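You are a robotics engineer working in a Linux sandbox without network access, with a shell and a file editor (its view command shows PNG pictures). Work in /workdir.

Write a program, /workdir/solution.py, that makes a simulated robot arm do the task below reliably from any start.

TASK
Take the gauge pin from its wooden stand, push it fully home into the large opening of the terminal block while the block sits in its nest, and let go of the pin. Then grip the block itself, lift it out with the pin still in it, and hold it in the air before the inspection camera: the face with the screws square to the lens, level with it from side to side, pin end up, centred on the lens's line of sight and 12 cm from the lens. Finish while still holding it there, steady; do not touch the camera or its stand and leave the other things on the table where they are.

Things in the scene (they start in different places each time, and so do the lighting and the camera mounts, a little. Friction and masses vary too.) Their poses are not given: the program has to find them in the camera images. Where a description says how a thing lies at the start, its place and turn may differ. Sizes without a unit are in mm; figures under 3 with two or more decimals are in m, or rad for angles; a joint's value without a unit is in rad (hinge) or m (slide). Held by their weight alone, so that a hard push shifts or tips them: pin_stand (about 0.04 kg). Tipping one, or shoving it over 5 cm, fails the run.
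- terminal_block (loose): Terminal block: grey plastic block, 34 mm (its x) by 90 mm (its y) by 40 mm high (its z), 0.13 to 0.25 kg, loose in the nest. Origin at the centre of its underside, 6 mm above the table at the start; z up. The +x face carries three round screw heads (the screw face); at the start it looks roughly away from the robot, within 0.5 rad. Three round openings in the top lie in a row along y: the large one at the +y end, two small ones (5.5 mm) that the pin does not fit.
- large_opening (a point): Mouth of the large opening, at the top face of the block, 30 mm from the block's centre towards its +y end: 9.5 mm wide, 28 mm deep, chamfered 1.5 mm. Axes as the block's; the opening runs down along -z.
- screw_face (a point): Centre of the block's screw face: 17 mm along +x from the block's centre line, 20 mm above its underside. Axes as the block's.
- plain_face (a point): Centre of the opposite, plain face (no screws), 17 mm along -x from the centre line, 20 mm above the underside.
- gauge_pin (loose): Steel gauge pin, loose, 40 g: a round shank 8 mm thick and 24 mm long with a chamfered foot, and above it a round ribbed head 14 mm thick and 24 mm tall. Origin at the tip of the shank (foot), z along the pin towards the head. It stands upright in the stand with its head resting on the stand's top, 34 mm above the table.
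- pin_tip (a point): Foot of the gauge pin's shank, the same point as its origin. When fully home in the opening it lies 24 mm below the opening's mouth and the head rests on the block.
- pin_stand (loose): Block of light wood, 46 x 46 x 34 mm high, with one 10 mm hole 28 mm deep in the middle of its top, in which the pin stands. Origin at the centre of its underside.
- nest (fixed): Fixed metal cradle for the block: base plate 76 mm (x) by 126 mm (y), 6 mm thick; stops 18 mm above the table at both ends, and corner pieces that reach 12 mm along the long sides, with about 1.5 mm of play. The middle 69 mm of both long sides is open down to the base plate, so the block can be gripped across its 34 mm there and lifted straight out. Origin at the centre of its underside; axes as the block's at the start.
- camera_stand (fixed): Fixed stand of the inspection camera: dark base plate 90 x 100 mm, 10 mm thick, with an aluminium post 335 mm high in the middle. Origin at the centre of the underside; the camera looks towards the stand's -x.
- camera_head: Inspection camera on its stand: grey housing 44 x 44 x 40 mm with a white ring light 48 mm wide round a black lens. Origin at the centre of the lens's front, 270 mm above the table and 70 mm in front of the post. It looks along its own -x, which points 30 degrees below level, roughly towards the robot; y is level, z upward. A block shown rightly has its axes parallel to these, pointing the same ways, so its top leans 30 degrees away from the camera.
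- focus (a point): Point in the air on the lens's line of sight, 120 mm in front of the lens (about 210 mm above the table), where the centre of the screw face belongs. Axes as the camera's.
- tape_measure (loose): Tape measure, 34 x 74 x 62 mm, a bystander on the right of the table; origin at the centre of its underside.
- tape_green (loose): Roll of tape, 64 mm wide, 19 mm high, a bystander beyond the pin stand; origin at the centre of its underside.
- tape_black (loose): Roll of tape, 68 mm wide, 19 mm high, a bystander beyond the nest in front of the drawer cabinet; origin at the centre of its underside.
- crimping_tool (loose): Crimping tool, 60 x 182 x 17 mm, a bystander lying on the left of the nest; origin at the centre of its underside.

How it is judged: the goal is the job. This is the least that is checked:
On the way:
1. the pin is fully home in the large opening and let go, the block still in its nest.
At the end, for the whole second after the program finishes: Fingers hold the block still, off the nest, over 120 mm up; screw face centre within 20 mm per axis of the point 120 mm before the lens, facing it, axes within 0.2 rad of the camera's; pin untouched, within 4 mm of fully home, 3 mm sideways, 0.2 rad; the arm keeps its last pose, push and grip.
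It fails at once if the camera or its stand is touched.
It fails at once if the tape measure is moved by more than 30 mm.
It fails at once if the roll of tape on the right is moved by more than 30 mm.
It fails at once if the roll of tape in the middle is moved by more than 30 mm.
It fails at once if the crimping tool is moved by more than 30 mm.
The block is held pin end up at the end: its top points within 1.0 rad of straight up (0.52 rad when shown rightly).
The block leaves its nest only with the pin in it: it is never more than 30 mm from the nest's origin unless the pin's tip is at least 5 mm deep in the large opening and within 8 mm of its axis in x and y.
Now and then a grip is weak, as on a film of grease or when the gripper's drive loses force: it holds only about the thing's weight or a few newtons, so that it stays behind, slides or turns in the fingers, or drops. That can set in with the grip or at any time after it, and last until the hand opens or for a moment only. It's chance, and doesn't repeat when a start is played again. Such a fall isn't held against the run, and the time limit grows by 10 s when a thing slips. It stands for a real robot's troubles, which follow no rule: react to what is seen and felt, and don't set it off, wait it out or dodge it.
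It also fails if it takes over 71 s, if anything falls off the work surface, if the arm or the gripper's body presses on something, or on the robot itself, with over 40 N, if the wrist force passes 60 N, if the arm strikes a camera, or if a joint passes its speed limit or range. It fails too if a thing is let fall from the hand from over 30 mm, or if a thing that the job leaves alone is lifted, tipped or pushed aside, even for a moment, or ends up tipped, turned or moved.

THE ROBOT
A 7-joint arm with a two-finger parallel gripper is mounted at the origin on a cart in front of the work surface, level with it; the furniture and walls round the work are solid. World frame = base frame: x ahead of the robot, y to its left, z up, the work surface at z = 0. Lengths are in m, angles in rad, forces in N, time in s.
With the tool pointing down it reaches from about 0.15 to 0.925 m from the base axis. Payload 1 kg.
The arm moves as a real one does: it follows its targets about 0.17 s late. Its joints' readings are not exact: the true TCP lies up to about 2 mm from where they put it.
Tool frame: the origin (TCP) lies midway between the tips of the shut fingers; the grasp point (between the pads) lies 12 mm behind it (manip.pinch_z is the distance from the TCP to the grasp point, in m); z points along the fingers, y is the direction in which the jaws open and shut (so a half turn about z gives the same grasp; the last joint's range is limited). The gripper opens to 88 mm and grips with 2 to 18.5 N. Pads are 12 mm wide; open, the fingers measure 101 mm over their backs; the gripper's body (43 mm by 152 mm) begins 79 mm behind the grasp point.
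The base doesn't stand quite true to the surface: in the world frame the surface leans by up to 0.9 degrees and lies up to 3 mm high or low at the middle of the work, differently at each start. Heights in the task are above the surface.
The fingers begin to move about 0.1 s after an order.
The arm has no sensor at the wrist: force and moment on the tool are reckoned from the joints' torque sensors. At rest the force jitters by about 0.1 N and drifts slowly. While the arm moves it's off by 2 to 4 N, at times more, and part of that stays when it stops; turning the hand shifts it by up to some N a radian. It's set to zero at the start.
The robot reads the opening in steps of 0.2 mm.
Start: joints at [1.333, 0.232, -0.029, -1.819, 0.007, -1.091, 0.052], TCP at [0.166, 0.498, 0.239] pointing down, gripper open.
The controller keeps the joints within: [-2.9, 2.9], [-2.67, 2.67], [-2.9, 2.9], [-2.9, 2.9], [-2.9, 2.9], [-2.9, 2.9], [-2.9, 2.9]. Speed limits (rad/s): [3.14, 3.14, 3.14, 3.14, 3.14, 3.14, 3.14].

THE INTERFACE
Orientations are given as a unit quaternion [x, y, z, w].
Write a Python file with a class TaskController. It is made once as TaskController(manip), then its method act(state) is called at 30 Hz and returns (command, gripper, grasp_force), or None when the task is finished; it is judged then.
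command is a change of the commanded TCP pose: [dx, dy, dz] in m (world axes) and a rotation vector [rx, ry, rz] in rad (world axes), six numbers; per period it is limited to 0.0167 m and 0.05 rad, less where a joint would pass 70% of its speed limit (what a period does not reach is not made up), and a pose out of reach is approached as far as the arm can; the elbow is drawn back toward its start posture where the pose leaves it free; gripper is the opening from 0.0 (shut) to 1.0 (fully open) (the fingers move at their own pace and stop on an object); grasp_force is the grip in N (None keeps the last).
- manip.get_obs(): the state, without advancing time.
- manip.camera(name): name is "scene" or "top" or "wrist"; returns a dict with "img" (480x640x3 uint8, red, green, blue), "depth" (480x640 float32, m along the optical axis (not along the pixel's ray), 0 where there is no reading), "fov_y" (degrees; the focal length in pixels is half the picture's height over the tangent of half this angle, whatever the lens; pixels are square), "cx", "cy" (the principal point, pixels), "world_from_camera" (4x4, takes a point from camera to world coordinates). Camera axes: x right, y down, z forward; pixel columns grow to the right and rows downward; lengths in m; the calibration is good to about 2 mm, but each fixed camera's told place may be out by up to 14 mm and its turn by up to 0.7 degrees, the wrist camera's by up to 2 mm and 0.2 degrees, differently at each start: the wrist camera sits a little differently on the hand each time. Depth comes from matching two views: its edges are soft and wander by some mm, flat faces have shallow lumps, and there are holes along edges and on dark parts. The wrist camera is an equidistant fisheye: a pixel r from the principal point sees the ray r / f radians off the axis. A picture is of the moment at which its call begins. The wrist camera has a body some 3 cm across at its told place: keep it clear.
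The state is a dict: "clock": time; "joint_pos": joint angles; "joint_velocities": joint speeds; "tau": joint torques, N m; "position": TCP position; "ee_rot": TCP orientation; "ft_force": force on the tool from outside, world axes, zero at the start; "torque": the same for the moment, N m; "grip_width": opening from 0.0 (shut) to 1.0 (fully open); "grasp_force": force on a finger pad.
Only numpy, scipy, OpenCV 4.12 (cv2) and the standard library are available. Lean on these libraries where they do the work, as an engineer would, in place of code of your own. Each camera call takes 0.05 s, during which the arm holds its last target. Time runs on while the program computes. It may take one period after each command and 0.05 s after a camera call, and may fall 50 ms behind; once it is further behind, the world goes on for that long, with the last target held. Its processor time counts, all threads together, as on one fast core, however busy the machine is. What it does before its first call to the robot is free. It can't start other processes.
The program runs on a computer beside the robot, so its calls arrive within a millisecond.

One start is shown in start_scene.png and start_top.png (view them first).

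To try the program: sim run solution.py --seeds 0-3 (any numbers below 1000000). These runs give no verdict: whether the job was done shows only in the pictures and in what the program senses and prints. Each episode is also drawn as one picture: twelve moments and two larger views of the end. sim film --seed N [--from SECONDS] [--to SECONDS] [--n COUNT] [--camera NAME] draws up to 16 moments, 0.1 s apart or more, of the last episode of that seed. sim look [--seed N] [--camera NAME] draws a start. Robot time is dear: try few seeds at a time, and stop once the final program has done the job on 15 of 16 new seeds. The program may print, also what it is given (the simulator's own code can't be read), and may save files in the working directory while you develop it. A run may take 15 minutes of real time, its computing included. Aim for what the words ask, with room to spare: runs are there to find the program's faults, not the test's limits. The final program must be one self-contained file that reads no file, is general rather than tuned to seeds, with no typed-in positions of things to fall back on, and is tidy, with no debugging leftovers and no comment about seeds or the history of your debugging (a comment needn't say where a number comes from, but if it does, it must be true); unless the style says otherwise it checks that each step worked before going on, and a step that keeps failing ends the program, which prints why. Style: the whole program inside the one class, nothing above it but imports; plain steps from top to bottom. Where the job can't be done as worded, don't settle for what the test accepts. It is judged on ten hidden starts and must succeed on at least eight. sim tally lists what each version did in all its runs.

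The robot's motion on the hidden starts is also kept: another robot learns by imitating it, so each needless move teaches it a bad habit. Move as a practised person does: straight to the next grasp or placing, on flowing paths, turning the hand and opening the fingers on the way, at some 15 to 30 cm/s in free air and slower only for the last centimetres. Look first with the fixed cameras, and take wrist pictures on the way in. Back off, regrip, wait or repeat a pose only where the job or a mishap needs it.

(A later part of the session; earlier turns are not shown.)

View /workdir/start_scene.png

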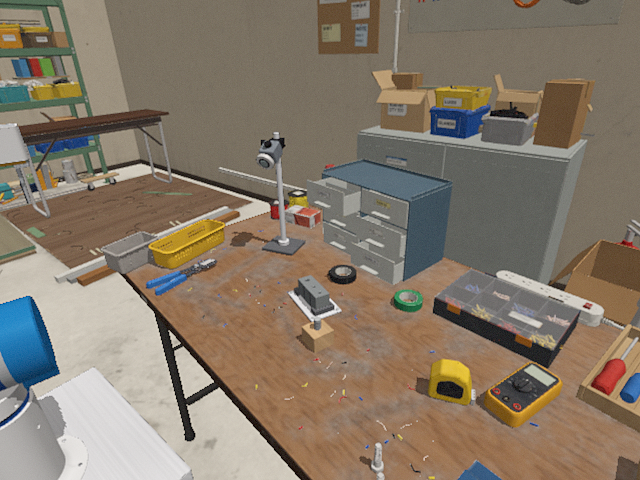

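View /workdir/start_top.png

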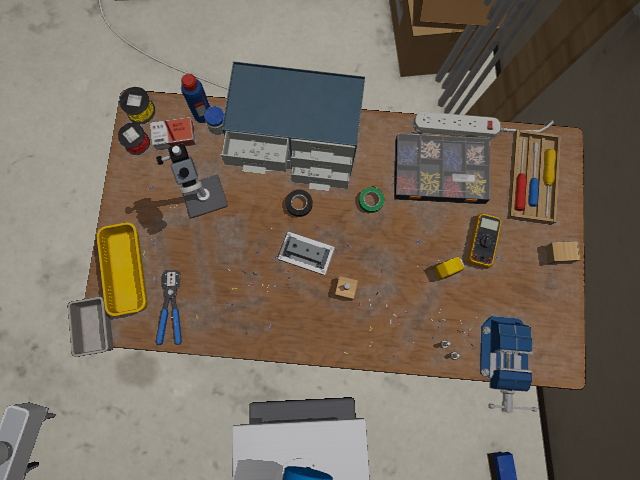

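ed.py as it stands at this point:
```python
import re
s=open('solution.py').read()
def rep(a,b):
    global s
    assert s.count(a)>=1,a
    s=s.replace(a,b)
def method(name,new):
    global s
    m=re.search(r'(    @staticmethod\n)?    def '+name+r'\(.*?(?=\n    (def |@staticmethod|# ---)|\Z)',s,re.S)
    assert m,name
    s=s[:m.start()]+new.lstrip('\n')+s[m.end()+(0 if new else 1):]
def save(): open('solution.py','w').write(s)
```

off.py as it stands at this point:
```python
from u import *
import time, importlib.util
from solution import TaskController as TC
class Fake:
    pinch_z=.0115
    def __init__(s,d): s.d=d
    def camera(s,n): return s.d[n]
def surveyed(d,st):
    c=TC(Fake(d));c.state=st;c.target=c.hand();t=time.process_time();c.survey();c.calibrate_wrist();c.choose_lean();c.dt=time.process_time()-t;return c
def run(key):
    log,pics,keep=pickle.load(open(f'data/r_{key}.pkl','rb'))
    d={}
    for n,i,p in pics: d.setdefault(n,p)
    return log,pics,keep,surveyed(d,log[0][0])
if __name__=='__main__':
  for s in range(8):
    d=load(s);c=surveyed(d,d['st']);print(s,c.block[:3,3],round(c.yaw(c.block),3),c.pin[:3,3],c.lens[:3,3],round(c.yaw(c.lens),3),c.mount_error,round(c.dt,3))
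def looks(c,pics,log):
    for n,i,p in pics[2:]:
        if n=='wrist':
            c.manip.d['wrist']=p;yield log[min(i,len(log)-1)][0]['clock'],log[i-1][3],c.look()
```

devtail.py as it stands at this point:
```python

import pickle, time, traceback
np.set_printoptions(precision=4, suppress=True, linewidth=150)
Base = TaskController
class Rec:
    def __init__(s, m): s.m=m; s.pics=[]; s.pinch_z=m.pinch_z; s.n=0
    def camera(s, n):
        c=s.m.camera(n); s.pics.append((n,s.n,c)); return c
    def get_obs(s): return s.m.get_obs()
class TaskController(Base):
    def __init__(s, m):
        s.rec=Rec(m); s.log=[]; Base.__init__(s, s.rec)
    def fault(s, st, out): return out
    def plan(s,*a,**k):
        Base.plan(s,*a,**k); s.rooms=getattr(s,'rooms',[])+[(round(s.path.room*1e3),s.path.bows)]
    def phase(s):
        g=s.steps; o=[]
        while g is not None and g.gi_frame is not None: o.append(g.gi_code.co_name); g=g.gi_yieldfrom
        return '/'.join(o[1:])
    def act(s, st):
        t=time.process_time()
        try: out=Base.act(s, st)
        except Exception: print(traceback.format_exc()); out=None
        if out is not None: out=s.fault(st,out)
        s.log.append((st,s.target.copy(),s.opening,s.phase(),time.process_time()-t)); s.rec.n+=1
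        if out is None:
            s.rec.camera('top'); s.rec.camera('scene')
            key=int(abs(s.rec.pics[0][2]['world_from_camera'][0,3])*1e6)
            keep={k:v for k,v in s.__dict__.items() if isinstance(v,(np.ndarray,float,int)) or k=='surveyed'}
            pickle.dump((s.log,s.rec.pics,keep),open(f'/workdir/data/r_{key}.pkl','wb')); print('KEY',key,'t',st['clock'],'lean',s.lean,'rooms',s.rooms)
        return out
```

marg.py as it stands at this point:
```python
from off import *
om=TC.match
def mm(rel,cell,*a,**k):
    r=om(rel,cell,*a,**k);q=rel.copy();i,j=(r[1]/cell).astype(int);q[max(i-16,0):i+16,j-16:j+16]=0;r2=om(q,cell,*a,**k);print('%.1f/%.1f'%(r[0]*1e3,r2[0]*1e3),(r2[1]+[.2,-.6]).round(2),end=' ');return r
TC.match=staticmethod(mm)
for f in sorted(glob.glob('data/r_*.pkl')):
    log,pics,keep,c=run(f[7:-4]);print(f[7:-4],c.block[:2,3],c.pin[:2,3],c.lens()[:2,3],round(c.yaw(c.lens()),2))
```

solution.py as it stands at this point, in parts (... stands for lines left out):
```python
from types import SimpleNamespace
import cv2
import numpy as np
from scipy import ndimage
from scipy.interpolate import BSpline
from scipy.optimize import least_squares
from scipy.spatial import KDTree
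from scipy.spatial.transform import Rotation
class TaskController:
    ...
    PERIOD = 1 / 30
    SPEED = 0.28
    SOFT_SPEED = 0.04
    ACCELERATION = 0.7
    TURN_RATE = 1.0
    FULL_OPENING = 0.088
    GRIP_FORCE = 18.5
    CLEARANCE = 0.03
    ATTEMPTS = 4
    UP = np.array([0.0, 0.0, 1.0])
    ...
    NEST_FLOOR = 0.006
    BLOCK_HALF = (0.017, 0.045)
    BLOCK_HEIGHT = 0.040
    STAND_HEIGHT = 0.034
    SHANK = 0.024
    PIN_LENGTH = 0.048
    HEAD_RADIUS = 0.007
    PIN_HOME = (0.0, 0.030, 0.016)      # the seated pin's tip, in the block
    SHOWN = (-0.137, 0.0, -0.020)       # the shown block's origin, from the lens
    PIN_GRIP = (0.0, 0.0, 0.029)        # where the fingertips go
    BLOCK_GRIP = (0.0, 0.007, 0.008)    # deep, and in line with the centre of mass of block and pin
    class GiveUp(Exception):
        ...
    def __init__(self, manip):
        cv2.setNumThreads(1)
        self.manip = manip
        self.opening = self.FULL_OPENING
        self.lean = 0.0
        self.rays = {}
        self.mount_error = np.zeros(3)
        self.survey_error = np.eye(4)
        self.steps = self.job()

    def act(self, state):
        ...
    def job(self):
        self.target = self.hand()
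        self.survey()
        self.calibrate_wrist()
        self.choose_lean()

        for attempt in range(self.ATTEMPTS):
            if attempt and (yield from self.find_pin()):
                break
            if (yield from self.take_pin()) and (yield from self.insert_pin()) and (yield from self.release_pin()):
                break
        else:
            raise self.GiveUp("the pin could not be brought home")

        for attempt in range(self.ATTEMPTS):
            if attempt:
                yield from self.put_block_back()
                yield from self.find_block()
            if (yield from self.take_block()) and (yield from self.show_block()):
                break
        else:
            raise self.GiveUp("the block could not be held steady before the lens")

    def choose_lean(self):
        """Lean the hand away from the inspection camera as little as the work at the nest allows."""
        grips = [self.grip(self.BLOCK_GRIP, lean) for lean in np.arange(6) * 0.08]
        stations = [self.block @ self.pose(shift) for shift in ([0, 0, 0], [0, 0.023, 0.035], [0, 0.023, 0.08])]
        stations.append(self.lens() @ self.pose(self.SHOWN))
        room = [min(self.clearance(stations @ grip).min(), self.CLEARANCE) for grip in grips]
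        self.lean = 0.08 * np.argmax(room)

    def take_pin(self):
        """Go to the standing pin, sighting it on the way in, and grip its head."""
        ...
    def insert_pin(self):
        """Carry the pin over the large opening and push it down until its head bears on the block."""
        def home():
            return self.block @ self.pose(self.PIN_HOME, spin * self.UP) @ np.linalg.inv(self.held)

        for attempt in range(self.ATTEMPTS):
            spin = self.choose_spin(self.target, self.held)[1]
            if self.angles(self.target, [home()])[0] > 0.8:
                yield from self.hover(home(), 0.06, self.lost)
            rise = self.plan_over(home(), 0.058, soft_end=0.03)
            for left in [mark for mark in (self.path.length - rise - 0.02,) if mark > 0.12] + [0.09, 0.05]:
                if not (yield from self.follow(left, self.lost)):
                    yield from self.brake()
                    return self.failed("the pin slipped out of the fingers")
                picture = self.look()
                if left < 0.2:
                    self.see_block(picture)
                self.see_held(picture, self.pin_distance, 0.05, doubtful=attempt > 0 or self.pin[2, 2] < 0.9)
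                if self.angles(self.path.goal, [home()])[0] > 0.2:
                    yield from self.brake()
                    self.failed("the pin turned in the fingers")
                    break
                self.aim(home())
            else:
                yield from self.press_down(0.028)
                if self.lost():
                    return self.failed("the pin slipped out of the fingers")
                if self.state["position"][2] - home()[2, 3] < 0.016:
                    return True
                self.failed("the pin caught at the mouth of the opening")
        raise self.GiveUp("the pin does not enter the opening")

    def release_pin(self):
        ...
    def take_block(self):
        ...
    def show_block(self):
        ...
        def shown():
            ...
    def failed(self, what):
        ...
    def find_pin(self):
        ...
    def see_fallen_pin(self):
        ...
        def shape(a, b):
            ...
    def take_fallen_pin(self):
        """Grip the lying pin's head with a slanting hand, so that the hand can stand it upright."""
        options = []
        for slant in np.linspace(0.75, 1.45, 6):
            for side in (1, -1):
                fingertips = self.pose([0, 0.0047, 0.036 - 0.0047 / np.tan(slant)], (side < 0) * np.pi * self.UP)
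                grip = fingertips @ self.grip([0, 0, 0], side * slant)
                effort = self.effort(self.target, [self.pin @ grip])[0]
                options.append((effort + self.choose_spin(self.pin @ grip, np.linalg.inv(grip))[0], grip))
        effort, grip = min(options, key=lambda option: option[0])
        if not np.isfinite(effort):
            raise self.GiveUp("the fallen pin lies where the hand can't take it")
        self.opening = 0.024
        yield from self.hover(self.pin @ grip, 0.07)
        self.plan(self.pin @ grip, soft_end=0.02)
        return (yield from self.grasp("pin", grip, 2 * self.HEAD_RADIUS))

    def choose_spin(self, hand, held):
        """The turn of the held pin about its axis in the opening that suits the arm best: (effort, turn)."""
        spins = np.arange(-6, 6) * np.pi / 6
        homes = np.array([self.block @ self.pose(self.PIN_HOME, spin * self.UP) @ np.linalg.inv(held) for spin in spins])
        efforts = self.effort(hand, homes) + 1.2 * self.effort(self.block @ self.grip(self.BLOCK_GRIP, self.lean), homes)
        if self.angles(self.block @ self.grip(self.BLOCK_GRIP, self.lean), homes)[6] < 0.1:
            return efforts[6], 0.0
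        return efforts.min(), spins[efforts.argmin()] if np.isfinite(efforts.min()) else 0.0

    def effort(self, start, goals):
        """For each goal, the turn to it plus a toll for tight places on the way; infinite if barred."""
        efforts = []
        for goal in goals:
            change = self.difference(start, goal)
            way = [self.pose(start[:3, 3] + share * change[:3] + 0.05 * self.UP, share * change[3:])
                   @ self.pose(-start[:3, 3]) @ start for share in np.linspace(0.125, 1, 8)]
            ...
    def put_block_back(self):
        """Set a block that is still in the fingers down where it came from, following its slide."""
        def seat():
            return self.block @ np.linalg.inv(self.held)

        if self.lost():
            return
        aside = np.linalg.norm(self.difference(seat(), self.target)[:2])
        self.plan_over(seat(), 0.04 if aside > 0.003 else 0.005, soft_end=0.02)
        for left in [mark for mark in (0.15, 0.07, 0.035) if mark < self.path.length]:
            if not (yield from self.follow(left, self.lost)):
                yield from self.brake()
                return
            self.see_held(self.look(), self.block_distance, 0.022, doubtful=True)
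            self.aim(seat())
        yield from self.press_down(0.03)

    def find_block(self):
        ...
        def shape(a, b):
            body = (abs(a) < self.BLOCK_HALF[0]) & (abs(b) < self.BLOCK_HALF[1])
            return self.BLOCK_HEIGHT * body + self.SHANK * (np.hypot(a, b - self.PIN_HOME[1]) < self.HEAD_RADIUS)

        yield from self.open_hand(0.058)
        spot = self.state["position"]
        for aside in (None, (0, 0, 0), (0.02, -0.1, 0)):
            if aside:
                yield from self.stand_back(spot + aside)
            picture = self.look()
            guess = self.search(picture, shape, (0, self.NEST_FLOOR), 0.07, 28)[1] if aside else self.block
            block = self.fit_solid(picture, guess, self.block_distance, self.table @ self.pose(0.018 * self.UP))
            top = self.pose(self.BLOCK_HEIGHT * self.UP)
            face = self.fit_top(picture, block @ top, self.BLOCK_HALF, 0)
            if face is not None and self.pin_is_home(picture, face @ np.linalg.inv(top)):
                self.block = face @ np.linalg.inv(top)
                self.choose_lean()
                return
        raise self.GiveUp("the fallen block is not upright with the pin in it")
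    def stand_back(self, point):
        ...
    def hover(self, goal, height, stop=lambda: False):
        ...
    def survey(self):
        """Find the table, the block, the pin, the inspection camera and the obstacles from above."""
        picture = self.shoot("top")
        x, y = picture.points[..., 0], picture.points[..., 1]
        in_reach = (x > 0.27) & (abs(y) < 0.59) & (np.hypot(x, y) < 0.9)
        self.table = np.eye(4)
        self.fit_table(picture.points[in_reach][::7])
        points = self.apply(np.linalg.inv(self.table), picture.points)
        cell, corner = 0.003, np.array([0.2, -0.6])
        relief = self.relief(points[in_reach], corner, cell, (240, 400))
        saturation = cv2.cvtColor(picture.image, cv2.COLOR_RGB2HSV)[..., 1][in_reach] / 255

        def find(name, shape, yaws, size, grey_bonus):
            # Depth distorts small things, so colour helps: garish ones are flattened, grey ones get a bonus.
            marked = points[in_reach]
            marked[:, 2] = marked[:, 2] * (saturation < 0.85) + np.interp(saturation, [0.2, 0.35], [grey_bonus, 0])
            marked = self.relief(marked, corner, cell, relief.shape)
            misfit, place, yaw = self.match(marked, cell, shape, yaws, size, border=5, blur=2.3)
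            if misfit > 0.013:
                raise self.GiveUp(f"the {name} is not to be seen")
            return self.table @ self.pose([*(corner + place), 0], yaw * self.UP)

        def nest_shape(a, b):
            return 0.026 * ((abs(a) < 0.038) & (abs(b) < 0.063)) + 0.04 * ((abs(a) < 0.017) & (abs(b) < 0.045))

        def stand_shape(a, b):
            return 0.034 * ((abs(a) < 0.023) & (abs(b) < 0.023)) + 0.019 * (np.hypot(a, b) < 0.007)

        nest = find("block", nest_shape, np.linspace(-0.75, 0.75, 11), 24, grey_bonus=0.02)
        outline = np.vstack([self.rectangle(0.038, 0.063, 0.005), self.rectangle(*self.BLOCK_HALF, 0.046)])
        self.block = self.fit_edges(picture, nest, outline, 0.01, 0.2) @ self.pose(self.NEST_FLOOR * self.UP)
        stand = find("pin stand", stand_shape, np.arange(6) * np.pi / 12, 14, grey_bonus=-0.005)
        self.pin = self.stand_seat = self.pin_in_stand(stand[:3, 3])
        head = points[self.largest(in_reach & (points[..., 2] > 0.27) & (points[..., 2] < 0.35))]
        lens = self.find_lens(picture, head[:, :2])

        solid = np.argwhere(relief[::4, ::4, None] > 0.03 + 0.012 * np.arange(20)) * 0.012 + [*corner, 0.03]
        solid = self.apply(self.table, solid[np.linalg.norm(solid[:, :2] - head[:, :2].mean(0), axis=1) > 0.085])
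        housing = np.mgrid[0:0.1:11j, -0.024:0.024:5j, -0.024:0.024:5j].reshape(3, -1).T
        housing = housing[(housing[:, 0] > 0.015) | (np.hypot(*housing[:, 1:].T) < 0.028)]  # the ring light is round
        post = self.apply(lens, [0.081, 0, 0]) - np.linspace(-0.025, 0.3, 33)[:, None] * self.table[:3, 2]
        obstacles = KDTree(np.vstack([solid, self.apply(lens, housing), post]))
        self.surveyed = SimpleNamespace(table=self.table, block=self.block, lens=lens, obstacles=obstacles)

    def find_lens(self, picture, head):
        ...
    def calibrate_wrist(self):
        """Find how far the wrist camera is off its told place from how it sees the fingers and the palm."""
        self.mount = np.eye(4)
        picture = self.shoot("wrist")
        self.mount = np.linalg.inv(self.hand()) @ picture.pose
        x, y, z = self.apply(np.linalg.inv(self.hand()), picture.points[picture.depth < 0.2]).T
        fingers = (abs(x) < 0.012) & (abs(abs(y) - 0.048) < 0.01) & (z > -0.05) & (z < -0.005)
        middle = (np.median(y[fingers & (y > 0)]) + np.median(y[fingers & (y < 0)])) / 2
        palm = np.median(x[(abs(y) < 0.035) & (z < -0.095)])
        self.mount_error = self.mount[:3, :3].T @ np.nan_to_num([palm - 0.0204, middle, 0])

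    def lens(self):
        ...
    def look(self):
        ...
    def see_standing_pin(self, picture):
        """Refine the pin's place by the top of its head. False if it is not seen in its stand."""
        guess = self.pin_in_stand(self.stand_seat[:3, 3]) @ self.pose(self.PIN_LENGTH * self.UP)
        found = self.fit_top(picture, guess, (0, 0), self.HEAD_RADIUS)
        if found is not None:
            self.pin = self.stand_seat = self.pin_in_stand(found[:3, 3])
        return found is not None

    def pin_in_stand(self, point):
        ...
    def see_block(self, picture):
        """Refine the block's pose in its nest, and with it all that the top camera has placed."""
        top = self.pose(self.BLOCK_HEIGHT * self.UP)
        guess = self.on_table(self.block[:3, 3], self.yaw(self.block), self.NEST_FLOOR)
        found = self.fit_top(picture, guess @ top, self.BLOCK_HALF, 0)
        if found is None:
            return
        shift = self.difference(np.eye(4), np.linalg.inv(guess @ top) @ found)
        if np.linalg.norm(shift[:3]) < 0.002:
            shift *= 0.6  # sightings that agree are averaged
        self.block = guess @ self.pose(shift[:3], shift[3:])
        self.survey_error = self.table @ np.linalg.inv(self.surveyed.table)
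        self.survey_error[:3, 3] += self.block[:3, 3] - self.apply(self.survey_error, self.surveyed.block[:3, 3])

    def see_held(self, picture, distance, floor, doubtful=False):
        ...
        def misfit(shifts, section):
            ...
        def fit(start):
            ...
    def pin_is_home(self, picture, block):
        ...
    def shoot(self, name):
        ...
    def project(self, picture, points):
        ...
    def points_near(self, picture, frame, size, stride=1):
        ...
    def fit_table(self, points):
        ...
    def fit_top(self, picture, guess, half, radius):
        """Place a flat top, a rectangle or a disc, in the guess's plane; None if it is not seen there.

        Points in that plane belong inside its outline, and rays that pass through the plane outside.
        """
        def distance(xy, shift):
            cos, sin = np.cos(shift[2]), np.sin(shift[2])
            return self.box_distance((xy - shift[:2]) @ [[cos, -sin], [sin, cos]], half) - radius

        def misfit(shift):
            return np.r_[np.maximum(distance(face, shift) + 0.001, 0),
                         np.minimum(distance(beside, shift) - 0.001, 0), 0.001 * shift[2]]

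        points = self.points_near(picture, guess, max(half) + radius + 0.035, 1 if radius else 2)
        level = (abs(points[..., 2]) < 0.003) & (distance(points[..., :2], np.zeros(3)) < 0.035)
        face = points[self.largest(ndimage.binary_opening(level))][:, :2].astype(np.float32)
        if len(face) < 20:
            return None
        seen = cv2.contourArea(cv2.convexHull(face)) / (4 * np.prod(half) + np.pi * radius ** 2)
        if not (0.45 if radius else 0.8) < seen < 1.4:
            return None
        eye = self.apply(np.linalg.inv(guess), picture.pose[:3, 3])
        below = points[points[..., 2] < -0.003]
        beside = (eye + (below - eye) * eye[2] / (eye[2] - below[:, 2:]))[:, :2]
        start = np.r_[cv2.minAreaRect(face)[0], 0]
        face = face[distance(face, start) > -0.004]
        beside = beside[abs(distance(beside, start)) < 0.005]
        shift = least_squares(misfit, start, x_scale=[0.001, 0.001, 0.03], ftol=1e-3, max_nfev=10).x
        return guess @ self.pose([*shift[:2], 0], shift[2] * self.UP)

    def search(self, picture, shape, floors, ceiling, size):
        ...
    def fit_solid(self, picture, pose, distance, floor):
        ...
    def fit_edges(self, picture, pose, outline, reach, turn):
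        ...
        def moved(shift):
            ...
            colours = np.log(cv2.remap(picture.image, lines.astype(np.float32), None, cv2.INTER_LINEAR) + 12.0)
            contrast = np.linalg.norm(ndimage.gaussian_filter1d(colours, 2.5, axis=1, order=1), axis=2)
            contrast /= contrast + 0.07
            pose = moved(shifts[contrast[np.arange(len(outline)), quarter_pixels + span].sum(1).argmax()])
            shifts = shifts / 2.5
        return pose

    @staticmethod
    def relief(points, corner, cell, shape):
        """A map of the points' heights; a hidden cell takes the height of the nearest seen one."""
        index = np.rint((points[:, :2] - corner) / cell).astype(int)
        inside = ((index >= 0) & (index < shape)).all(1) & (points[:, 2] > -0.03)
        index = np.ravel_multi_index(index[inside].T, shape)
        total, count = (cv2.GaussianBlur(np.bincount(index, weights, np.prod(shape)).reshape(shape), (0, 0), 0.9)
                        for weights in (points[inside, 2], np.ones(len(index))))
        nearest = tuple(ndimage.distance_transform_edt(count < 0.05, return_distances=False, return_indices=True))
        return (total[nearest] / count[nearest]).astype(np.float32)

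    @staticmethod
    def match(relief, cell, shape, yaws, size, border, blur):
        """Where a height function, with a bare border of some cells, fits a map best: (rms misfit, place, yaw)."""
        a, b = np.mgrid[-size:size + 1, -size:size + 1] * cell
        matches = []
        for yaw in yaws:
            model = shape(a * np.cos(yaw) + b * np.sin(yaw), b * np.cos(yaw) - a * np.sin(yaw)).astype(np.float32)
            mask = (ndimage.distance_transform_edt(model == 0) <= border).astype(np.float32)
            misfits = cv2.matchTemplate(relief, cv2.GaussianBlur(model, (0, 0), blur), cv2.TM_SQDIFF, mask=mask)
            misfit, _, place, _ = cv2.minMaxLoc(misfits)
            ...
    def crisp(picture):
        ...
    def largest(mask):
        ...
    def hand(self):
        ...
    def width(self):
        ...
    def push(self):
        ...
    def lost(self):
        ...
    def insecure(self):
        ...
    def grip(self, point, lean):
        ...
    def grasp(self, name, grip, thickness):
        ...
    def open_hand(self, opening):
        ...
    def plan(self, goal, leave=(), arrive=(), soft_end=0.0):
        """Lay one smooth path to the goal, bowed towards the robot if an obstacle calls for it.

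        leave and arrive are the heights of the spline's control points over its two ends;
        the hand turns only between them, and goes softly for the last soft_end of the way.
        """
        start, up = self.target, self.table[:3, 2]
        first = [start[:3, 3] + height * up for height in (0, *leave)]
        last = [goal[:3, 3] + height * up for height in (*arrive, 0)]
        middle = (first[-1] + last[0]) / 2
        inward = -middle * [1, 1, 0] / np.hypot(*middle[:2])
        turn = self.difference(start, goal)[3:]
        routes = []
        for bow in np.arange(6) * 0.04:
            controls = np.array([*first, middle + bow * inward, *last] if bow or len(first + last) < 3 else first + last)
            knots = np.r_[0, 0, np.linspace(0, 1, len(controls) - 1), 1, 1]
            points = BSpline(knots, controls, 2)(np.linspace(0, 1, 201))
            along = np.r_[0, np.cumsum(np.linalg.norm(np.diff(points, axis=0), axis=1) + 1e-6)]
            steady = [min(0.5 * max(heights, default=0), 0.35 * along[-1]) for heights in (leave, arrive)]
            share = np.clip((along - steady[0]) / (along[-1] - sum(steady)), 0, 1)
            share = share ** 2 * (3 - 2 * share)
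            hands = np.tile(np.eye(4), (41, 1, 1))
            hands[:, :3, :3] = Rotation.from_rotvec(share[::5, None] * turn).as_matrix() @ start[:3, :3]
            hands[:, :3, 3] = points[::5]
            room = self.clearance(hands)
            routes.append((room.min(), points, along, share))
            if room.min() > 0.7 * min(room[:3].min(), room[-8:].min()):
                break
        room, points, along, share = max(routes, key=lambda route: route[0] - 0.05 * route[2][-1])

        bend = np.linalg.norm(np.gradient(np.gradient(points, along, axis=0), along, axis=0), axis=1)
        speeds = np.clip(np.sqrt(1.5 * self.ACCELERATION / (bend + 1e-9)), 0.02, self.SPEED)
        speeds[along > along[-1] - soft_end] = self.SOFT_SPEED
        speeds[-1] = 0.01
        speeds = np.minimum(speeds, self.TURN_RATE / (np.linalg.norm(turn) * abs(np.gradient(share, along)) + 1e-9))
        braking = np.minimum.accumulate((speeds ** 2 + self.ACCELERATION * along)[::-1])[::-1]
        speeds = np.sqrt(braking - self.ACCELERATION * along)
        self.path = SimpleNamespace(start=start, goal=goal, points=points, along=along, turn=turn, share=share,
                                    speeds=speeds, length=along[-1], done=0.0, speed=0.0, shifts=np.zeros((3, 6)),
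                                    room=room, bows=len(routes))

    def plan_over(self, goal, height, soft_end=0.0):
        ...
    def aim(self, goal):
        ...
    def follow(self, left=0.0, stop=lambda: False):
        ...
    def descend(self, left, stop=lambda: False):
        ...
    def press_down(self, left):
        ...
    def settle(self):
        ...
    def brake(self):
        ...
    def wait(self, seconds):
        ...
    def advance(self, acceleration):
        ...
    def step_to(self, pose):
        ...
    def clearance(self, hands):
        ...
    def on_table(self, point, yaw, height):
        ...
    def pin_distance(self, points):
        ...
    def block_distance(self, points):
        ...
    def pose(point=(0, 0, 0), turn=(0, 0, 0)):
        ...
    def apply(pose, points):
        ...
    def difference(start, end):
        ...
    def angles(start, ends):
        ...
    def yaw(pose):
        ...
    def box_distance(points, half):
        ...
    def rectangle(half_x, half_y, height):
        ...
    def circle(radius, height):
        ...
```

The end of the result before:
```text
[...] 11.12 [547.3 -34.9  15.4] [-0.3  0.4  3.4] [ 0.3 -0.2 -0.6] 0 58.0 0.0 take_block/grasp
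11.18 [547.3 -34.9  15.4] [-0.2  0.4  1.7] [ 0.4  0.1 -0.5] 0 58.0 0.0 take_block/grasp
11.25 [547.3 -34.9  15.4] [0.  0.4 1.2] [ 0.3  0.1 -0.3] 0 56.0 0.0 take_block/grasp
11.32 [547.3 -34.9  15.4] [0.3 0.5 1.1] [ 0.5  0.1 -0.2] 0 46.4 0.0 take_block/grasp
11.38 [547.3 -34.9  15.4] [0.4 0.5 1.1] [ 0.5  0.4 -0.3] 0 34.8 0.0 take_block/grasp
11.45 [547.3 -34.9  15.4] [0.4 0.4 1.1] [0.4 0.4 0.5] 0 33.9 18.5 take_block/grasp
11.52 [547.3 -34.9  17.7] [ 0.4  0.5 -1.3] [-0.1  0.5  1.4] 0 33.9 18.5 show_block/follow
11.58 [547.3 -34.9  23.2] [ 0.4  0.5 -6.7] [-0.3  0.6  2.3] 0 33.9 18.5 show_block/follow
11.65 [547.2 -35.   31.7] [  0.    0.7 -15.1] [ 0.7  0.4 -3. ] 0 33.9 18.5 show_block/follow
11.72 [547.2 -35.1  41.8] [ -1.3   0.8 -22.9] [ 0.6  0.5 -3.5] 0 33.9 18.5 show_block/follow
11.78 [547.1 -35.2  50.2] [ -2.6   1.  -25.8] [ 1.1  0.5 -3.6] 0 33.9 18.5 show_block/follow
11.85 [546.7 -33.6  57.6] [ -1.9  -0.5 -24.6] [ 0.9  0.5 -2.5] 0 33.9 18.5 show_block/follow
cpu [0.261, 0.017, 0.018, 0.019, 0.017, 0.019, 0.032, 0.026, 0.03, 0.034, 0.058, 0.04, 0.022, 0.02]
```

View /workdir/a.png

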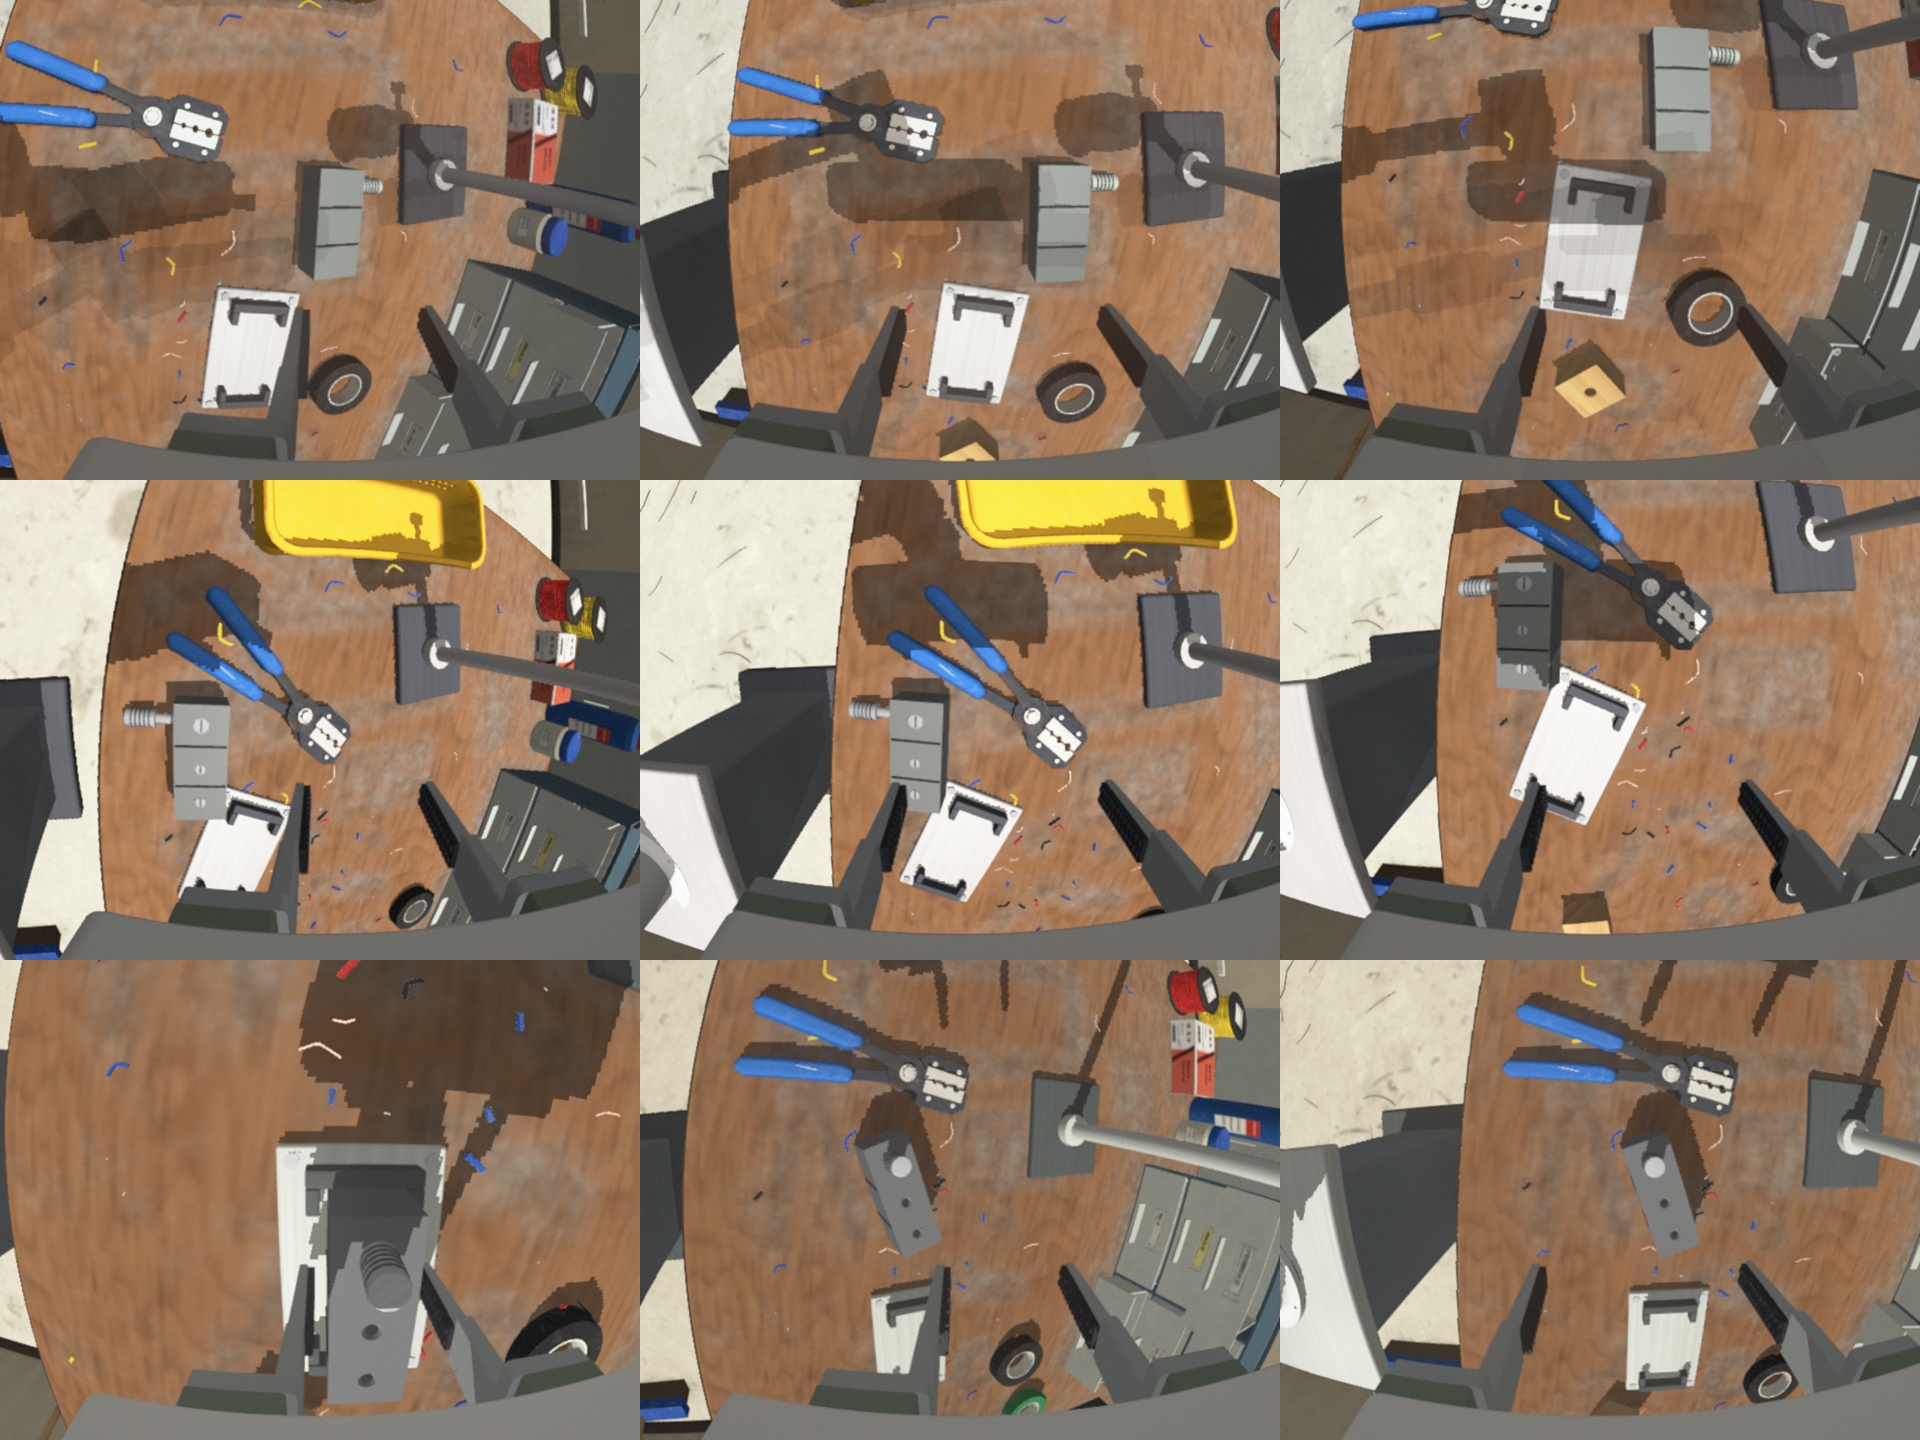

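```bash
cd /workdir; python3 - <<'E'
from ed import *
rep("        self.pin = self.stand_seat = self.pin_in_stand(stand[:3, 3])\n","")
rep("SimpleNamespace(table=self.table, block=self.block, lens=lens, obstacles=obstacles)","SimpleNamespace(table=self.table, block=self.block, stand=stand, lens=lens,\n                                        obstacles=obstacles)")
rep('''        self.choose_lean()

        for attempt''','''        self.choose_lean()
        self.pin = self.pin_in_stand(self.surveyed.stand)

        for attempt''')
rep("self.pin_in_stand(self.stand_seat[:3, 3])","self.pin_in_stand(self.survey_error @ self.surveyed.stand)")
rep("self.pin = self.stand_seat = self.pin_in_stand(found[:3, 3])","self.pin = self.pin_in_stand(found)")
method('pin_in_stand','''
    def pin_in_stand(self, place):
        """The pin's pose in a stand at this place, turned like the block as far as the last joint allows."""
        yaw = min(self.yaw(self.block), np.arctan2(place[1, 3], place[0, 3]) + 0.8 - 1.5 * self.lean)
        return self.on_table(place[:3, 3], yaw, self.STAND_HEIGHT - self.SHANK)
''')
rep("        self.mount = np.eye(4)\n        picture","        picture")
rep('''        self.lean = 0.0
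        self.rays = {}
        self.mount_error = np.zeros(3)
        self.survey_error = np.eye(4)
''','''        self.rays = {}
        self.mount = np.eye(4)          # the wrist camera's told pose in the hand
        self.mount_error = np.zeros(3)
        self.survey_error = np.eye(4)   # takes what the top camera placed to where the wrist camera sees it
        self.block_sighted = False
''')
rep('''        self.block = guess @ self.pose(shift[:3], shift[3:])
''','''        self.block = guess @ self.pose(shift[:3], shift[3:])
        self.block_sighted = True
''')
rep('''            else:
                yield from self.press_down(0.028)''','''            else:
                if not self.block_sighted:
                    raise self.GiveUp("the wrist camera does not see the block")
                yield from self.press_down(0.028)''')
rep('''        def misfit(shift):
            return np.r_[np.maximum(distance(face, shift) + 0.001, 0),
                         np.minimum(distance(beside, shift) - 0.001, 0), 0.001 * shift[2]]
''','''        def misfit(shift, inside, outside):
            return np.r_[np.maximum(distance(inside, shift) + 0.001, 0),
                         np.minimum(distance(outside, shift) - 0.001, 0), 0.001 * shift[2]]
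''')
rep('''        start = np.r_[cv2.minAreaRect(face)[0], 0]
        face = face[distance(face, start) > -0.004]
        beside = beside[abs(distance(beside, start)) < 0.005]
        shift = least_squares(misfit, start, x_scale=[0.001, 0.001, 0.03], ftol=1e-3, max_nfev=10).x
''','''        shift = np.r_[cv2.minAreaRect(face)[0], 0]
        for _ in range(2):
            rim = face[distance(face, shift) > -0.004], beside[abs(distance(beside, shift)) < 0.007]
            shift = least_squares(misfit, shift, args=rim, x_scale=[0.001, 0.001, 0.03], ftol=1e-3, max_nfev=10).x
''')
method('choose_spin','''
    def choose_spin(self, hand, held):
        """The turn of the held pin about its axis in the opening that suits the arm best: (effort, turn)."""
        spins = np.arange(12) * np.pi / 6
        homes = [self.block @ self.pose(self.PIN_HOME, spin * self.UP) @ np.linalg.inv(held) for spin in spins]
        next_grip = self.block @ self.grip(self.BLOCK_GRIP, self.lean)
        if self.angle(next_grip, homes[0]) < 0.1:
            return 0.0, 0.0
        efforts = [self.effort(hand, home) + 1.2 * self.effort(next_grip, home) for home in homes]
        return min(zip(efforts, spins))
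''')
method('effort','''
    def effort(self, start, goal):
        """The turn from one hand pose to another plus a toll for tight places; infinite if the way is barred."""
        change = self.difference(start, goal)
        way = [self.pose(start[:3, 3] + share * change[:3] + 0.05 * self.UP, share * change[3:])
               @ self.pose(-start[:3, 3]) @ start for share in np.linspace(0.125, 1, 8)]
        room = self.clearance([*way, goal]).min()
        return self.angle(start, goal) + 100 * max(self.CLEARANCE - room, 0) if room > 0.004 else np.inf
''')
rep("self.effort(self.target, [self.pin @ grip])[0]","self.effort(self.target, self.pin @ grip)")
rep('''            spin = self.choose_spin(self.target, self.held)[1]
''','''            effort, spin = self.choose_spin(self.target, self.held)
            if np.isinf(effort):
                raise self.GiveUp("the hand can't stand the pin upright over the opening")
''')
rep("if not np.isfinite(effort)","if np.isinf(effort)")
rep("self.angles(self.target, [home()])[0]","self.angle(self.target, home())")
rep("self.angles(self.path.goal, [home()])[0]","self.angle(self.path.goal, home())")
method('angles','''
    @staticmethod
    def angle(start, end):
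        return Rotation.from_matrix(end[:3, :3] @ start[:3, :3].T).magnitude()
''')
rep("for left in [mark for mark in (0.15, 0.07, 0.035) if mark < self.path.length]:","for left in [mark for mark in (0.15, 0.07) if mark < self.path.length] + [0.035]:")
rep('''shifts=np.zeros((3, 6)),
                                    room=room, bows=len(routes))''','''shifts=np.zeros((3, 6)))''')
rep("        room, points, along, share = max(routes, key=lambda route: route[0] - 0.05 * route[2][-1])","        _, points, along, share = max(routes, key=lambda route: route[0])")
rep("routes.append((room.min(), points","routes.append((room.min() - 0.05 * along[-1], points")
save()
s=open('devtail.py').read()
s=s.replace("Base.plan(s,*a,**k); s.rooms=getattr(s,'rooms',[])+[(round(s.path.room*1e3),s.path.bows)]","""Base.plan(s,*a,**k); P=s.path; H=np.tile(np.eye(4),(41,1,1)); H[:,:3,:3]=Rotation.from_rotvec(P.share[::5,None]*P.turn).as_matrix()@P.start[:3,:3]; H[:,:3,3]=P.points[::5]
        s.rooms=getattr(s,'rooms',[])+[round(s.clearance(H).min()*1e3)]""")
open('devtail.py','w').write(s)
E
cat solution.py devtail.py > dev.py
cat > rnd.py <<'E'
from off import *
from scipy.spatial import KDTree
D=[]
for f in sorted(glob.glob('data/r_*.pkl')):
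    log,pics,keep,c=run(f[7:-4]);post=c.apply(c.lens(),[.081,0,0]);D.append([*c.block[:2,3],*post[:2],c.yaw(c.lens()),*c.surveyed.stand[:2,3],np.linalg.norm((post-c.block[:3,3])[:2])])
D=np.array(D);print(D.min(0),D.max(0),np.sort(D[:,-1])[:6])
p=c.shoot('wrist');print('out of view:',[c.fit_top(p,c.pose(x),(0,0),.007) for x in([3,0,0],[0,3,0],[0,-3,0],[-3,0,0],[.17,.5,2])])
rng=np.random.default_rng(0);O=c.surveyed.obstacles.data;nc=len(O)-np.argmax(np.linalg.norm(O-c.lens()[:3,3],axis=1)<.035);base=O[:-nc];cam=c.apply(np.linalg.inv(c.lens()),O[-nc:])
base=base[(np.linalg.norm(base[:,:2]-c.block[:2,3],axis=1)>.08)&(np.linalg.norm(base[:,:2]-c.lens()[:2,3],axis=1)>.2)];T0=c.hand();res=[]
while len(res)<400:
    b=rng.uniform([.42,-.08,-.5],[.6,.17,.5]);q=rng.uniform([.59,.1,0],[.73,.34,.5]);s=rng.uniform([.32,-.29],[.63,-.08])
    if np.hypot(*(b-q)[:2])<.15 or np.hypot(*(b[:2]-s))<.13: continue
    c.block=c.on_table([*b[:2],0],b[2],.006);c.surveyed.lens=c.on_table([*q[:2],0],q[2],0)@c.pose([-.07,0,.27],[0,-np.pi/6,0]);c.surveyed.obstacles=KDTree(np.vstack([base,c.apply(c.lens(),cam)]))
    c.choose_lean();c.pin=c.pin_in_stand(c.pose([*s,0]));c.target=T0;o=[]
    def room():
        P=c.path;H=np.tile(np.eye(4),(101,1,1));H[:,:3,:3]=R.from_rotvec(P.share[::2,None]*P.turn).as_matrix()@P.start[:3,:3];H[:,:3,3]=P.points[::2];o.append(c.clearance(H).min()*1e3);c.target=P.goal
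    g=c.grip(c.PIN_GRIP,c.lean);c.plan_over(c.pin@g,.05);room();c.plan_over(c.block@c.pose(c.PIN_HOME)@g,.058);room();g=c.grip(c.BLOCK_GRIP,c.lean);c.plan(c.block@g,arrive=(.03,));room();c.plan(c.lens()@c.pose(c.SHOWN)@g,leave=(.012,.06));room()
    res.append([*o,c.lean,*b,*q,*s])
res=np.array(res);print(np.unique(res[:,4],return_counts=True));print(res[np.argsort(res[:,:4].min(1))[:10]].round(2));print(res[:,:4].min(0))
E
OMP_NUM_THREADS=1 python3 rnd.py
```

```text
[ 0.433  -0.0659  0.6002  0.1218  0.0147  0.329  -0.282   0.1612] [ 0.5887  0.1568  0.7201  0.3103  0.4789  0.6169 -0.081   0.3942] [0.1612 0.1691 0.1773 0.178  0.1921 0.1998]
out of view: [None, None, None, None, None]
(array([0.  , 0.08, 0.16, 0.24, 0.32, 0.4 ]), array([343,  13,  17,  13,   9,   5]))
[[53.7  26.66 39.88  0.    0.24  0.51  0.06 -0.21  0.65  0.11  0.4   0.6  -0.13]
 [68.   21.6  29.43 29.43  0.4   0.56  0.16  0.35  0.7   0.21  0.37  0.47 -0.27]
 [68.   23.23 26.08 26.08  0.16  0.59  0.02  0.08  0.72  0.11  0.49  0.46 -0.11]
 [68.   24.92 43.88 46.4   0.24  0.5   0.06 -0.06  0.6   0.18  0.46  0.51 -0.27]
 [68.   26.15 30.33 30.33  0.16  0.52  0.07  0.31  0.67  0.15  0.48  0.41 -0.14]
 [68.   28.06 42.77 42.77  0.08  0.56  0.13 -0.36  0.69  0.21  0.16  0.55 -0.11]
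 [68.   28.1  43.42 49.85  0.32  0.58  0.05 -0.35  0.62  0.21  0.43  0.52 -0.23]
 [68.   28.63 43.36 50.15  0.4   0.56  0.07 -0.31  0.61  0.22  0.41  0.39 -0.27]
 [68.   28.8  45.62 45.62  0.08  0.47  0.04 -0.09  0.63  0.12  0.49  0.5  -0.22]
 [68.   30.87 52.86 61.32  0.16  0.54  0.   -0.32  0.66  0.14  0.18  0.49 -0.19]]
[49.0405 21.5955 26.0799  0.    ]
```

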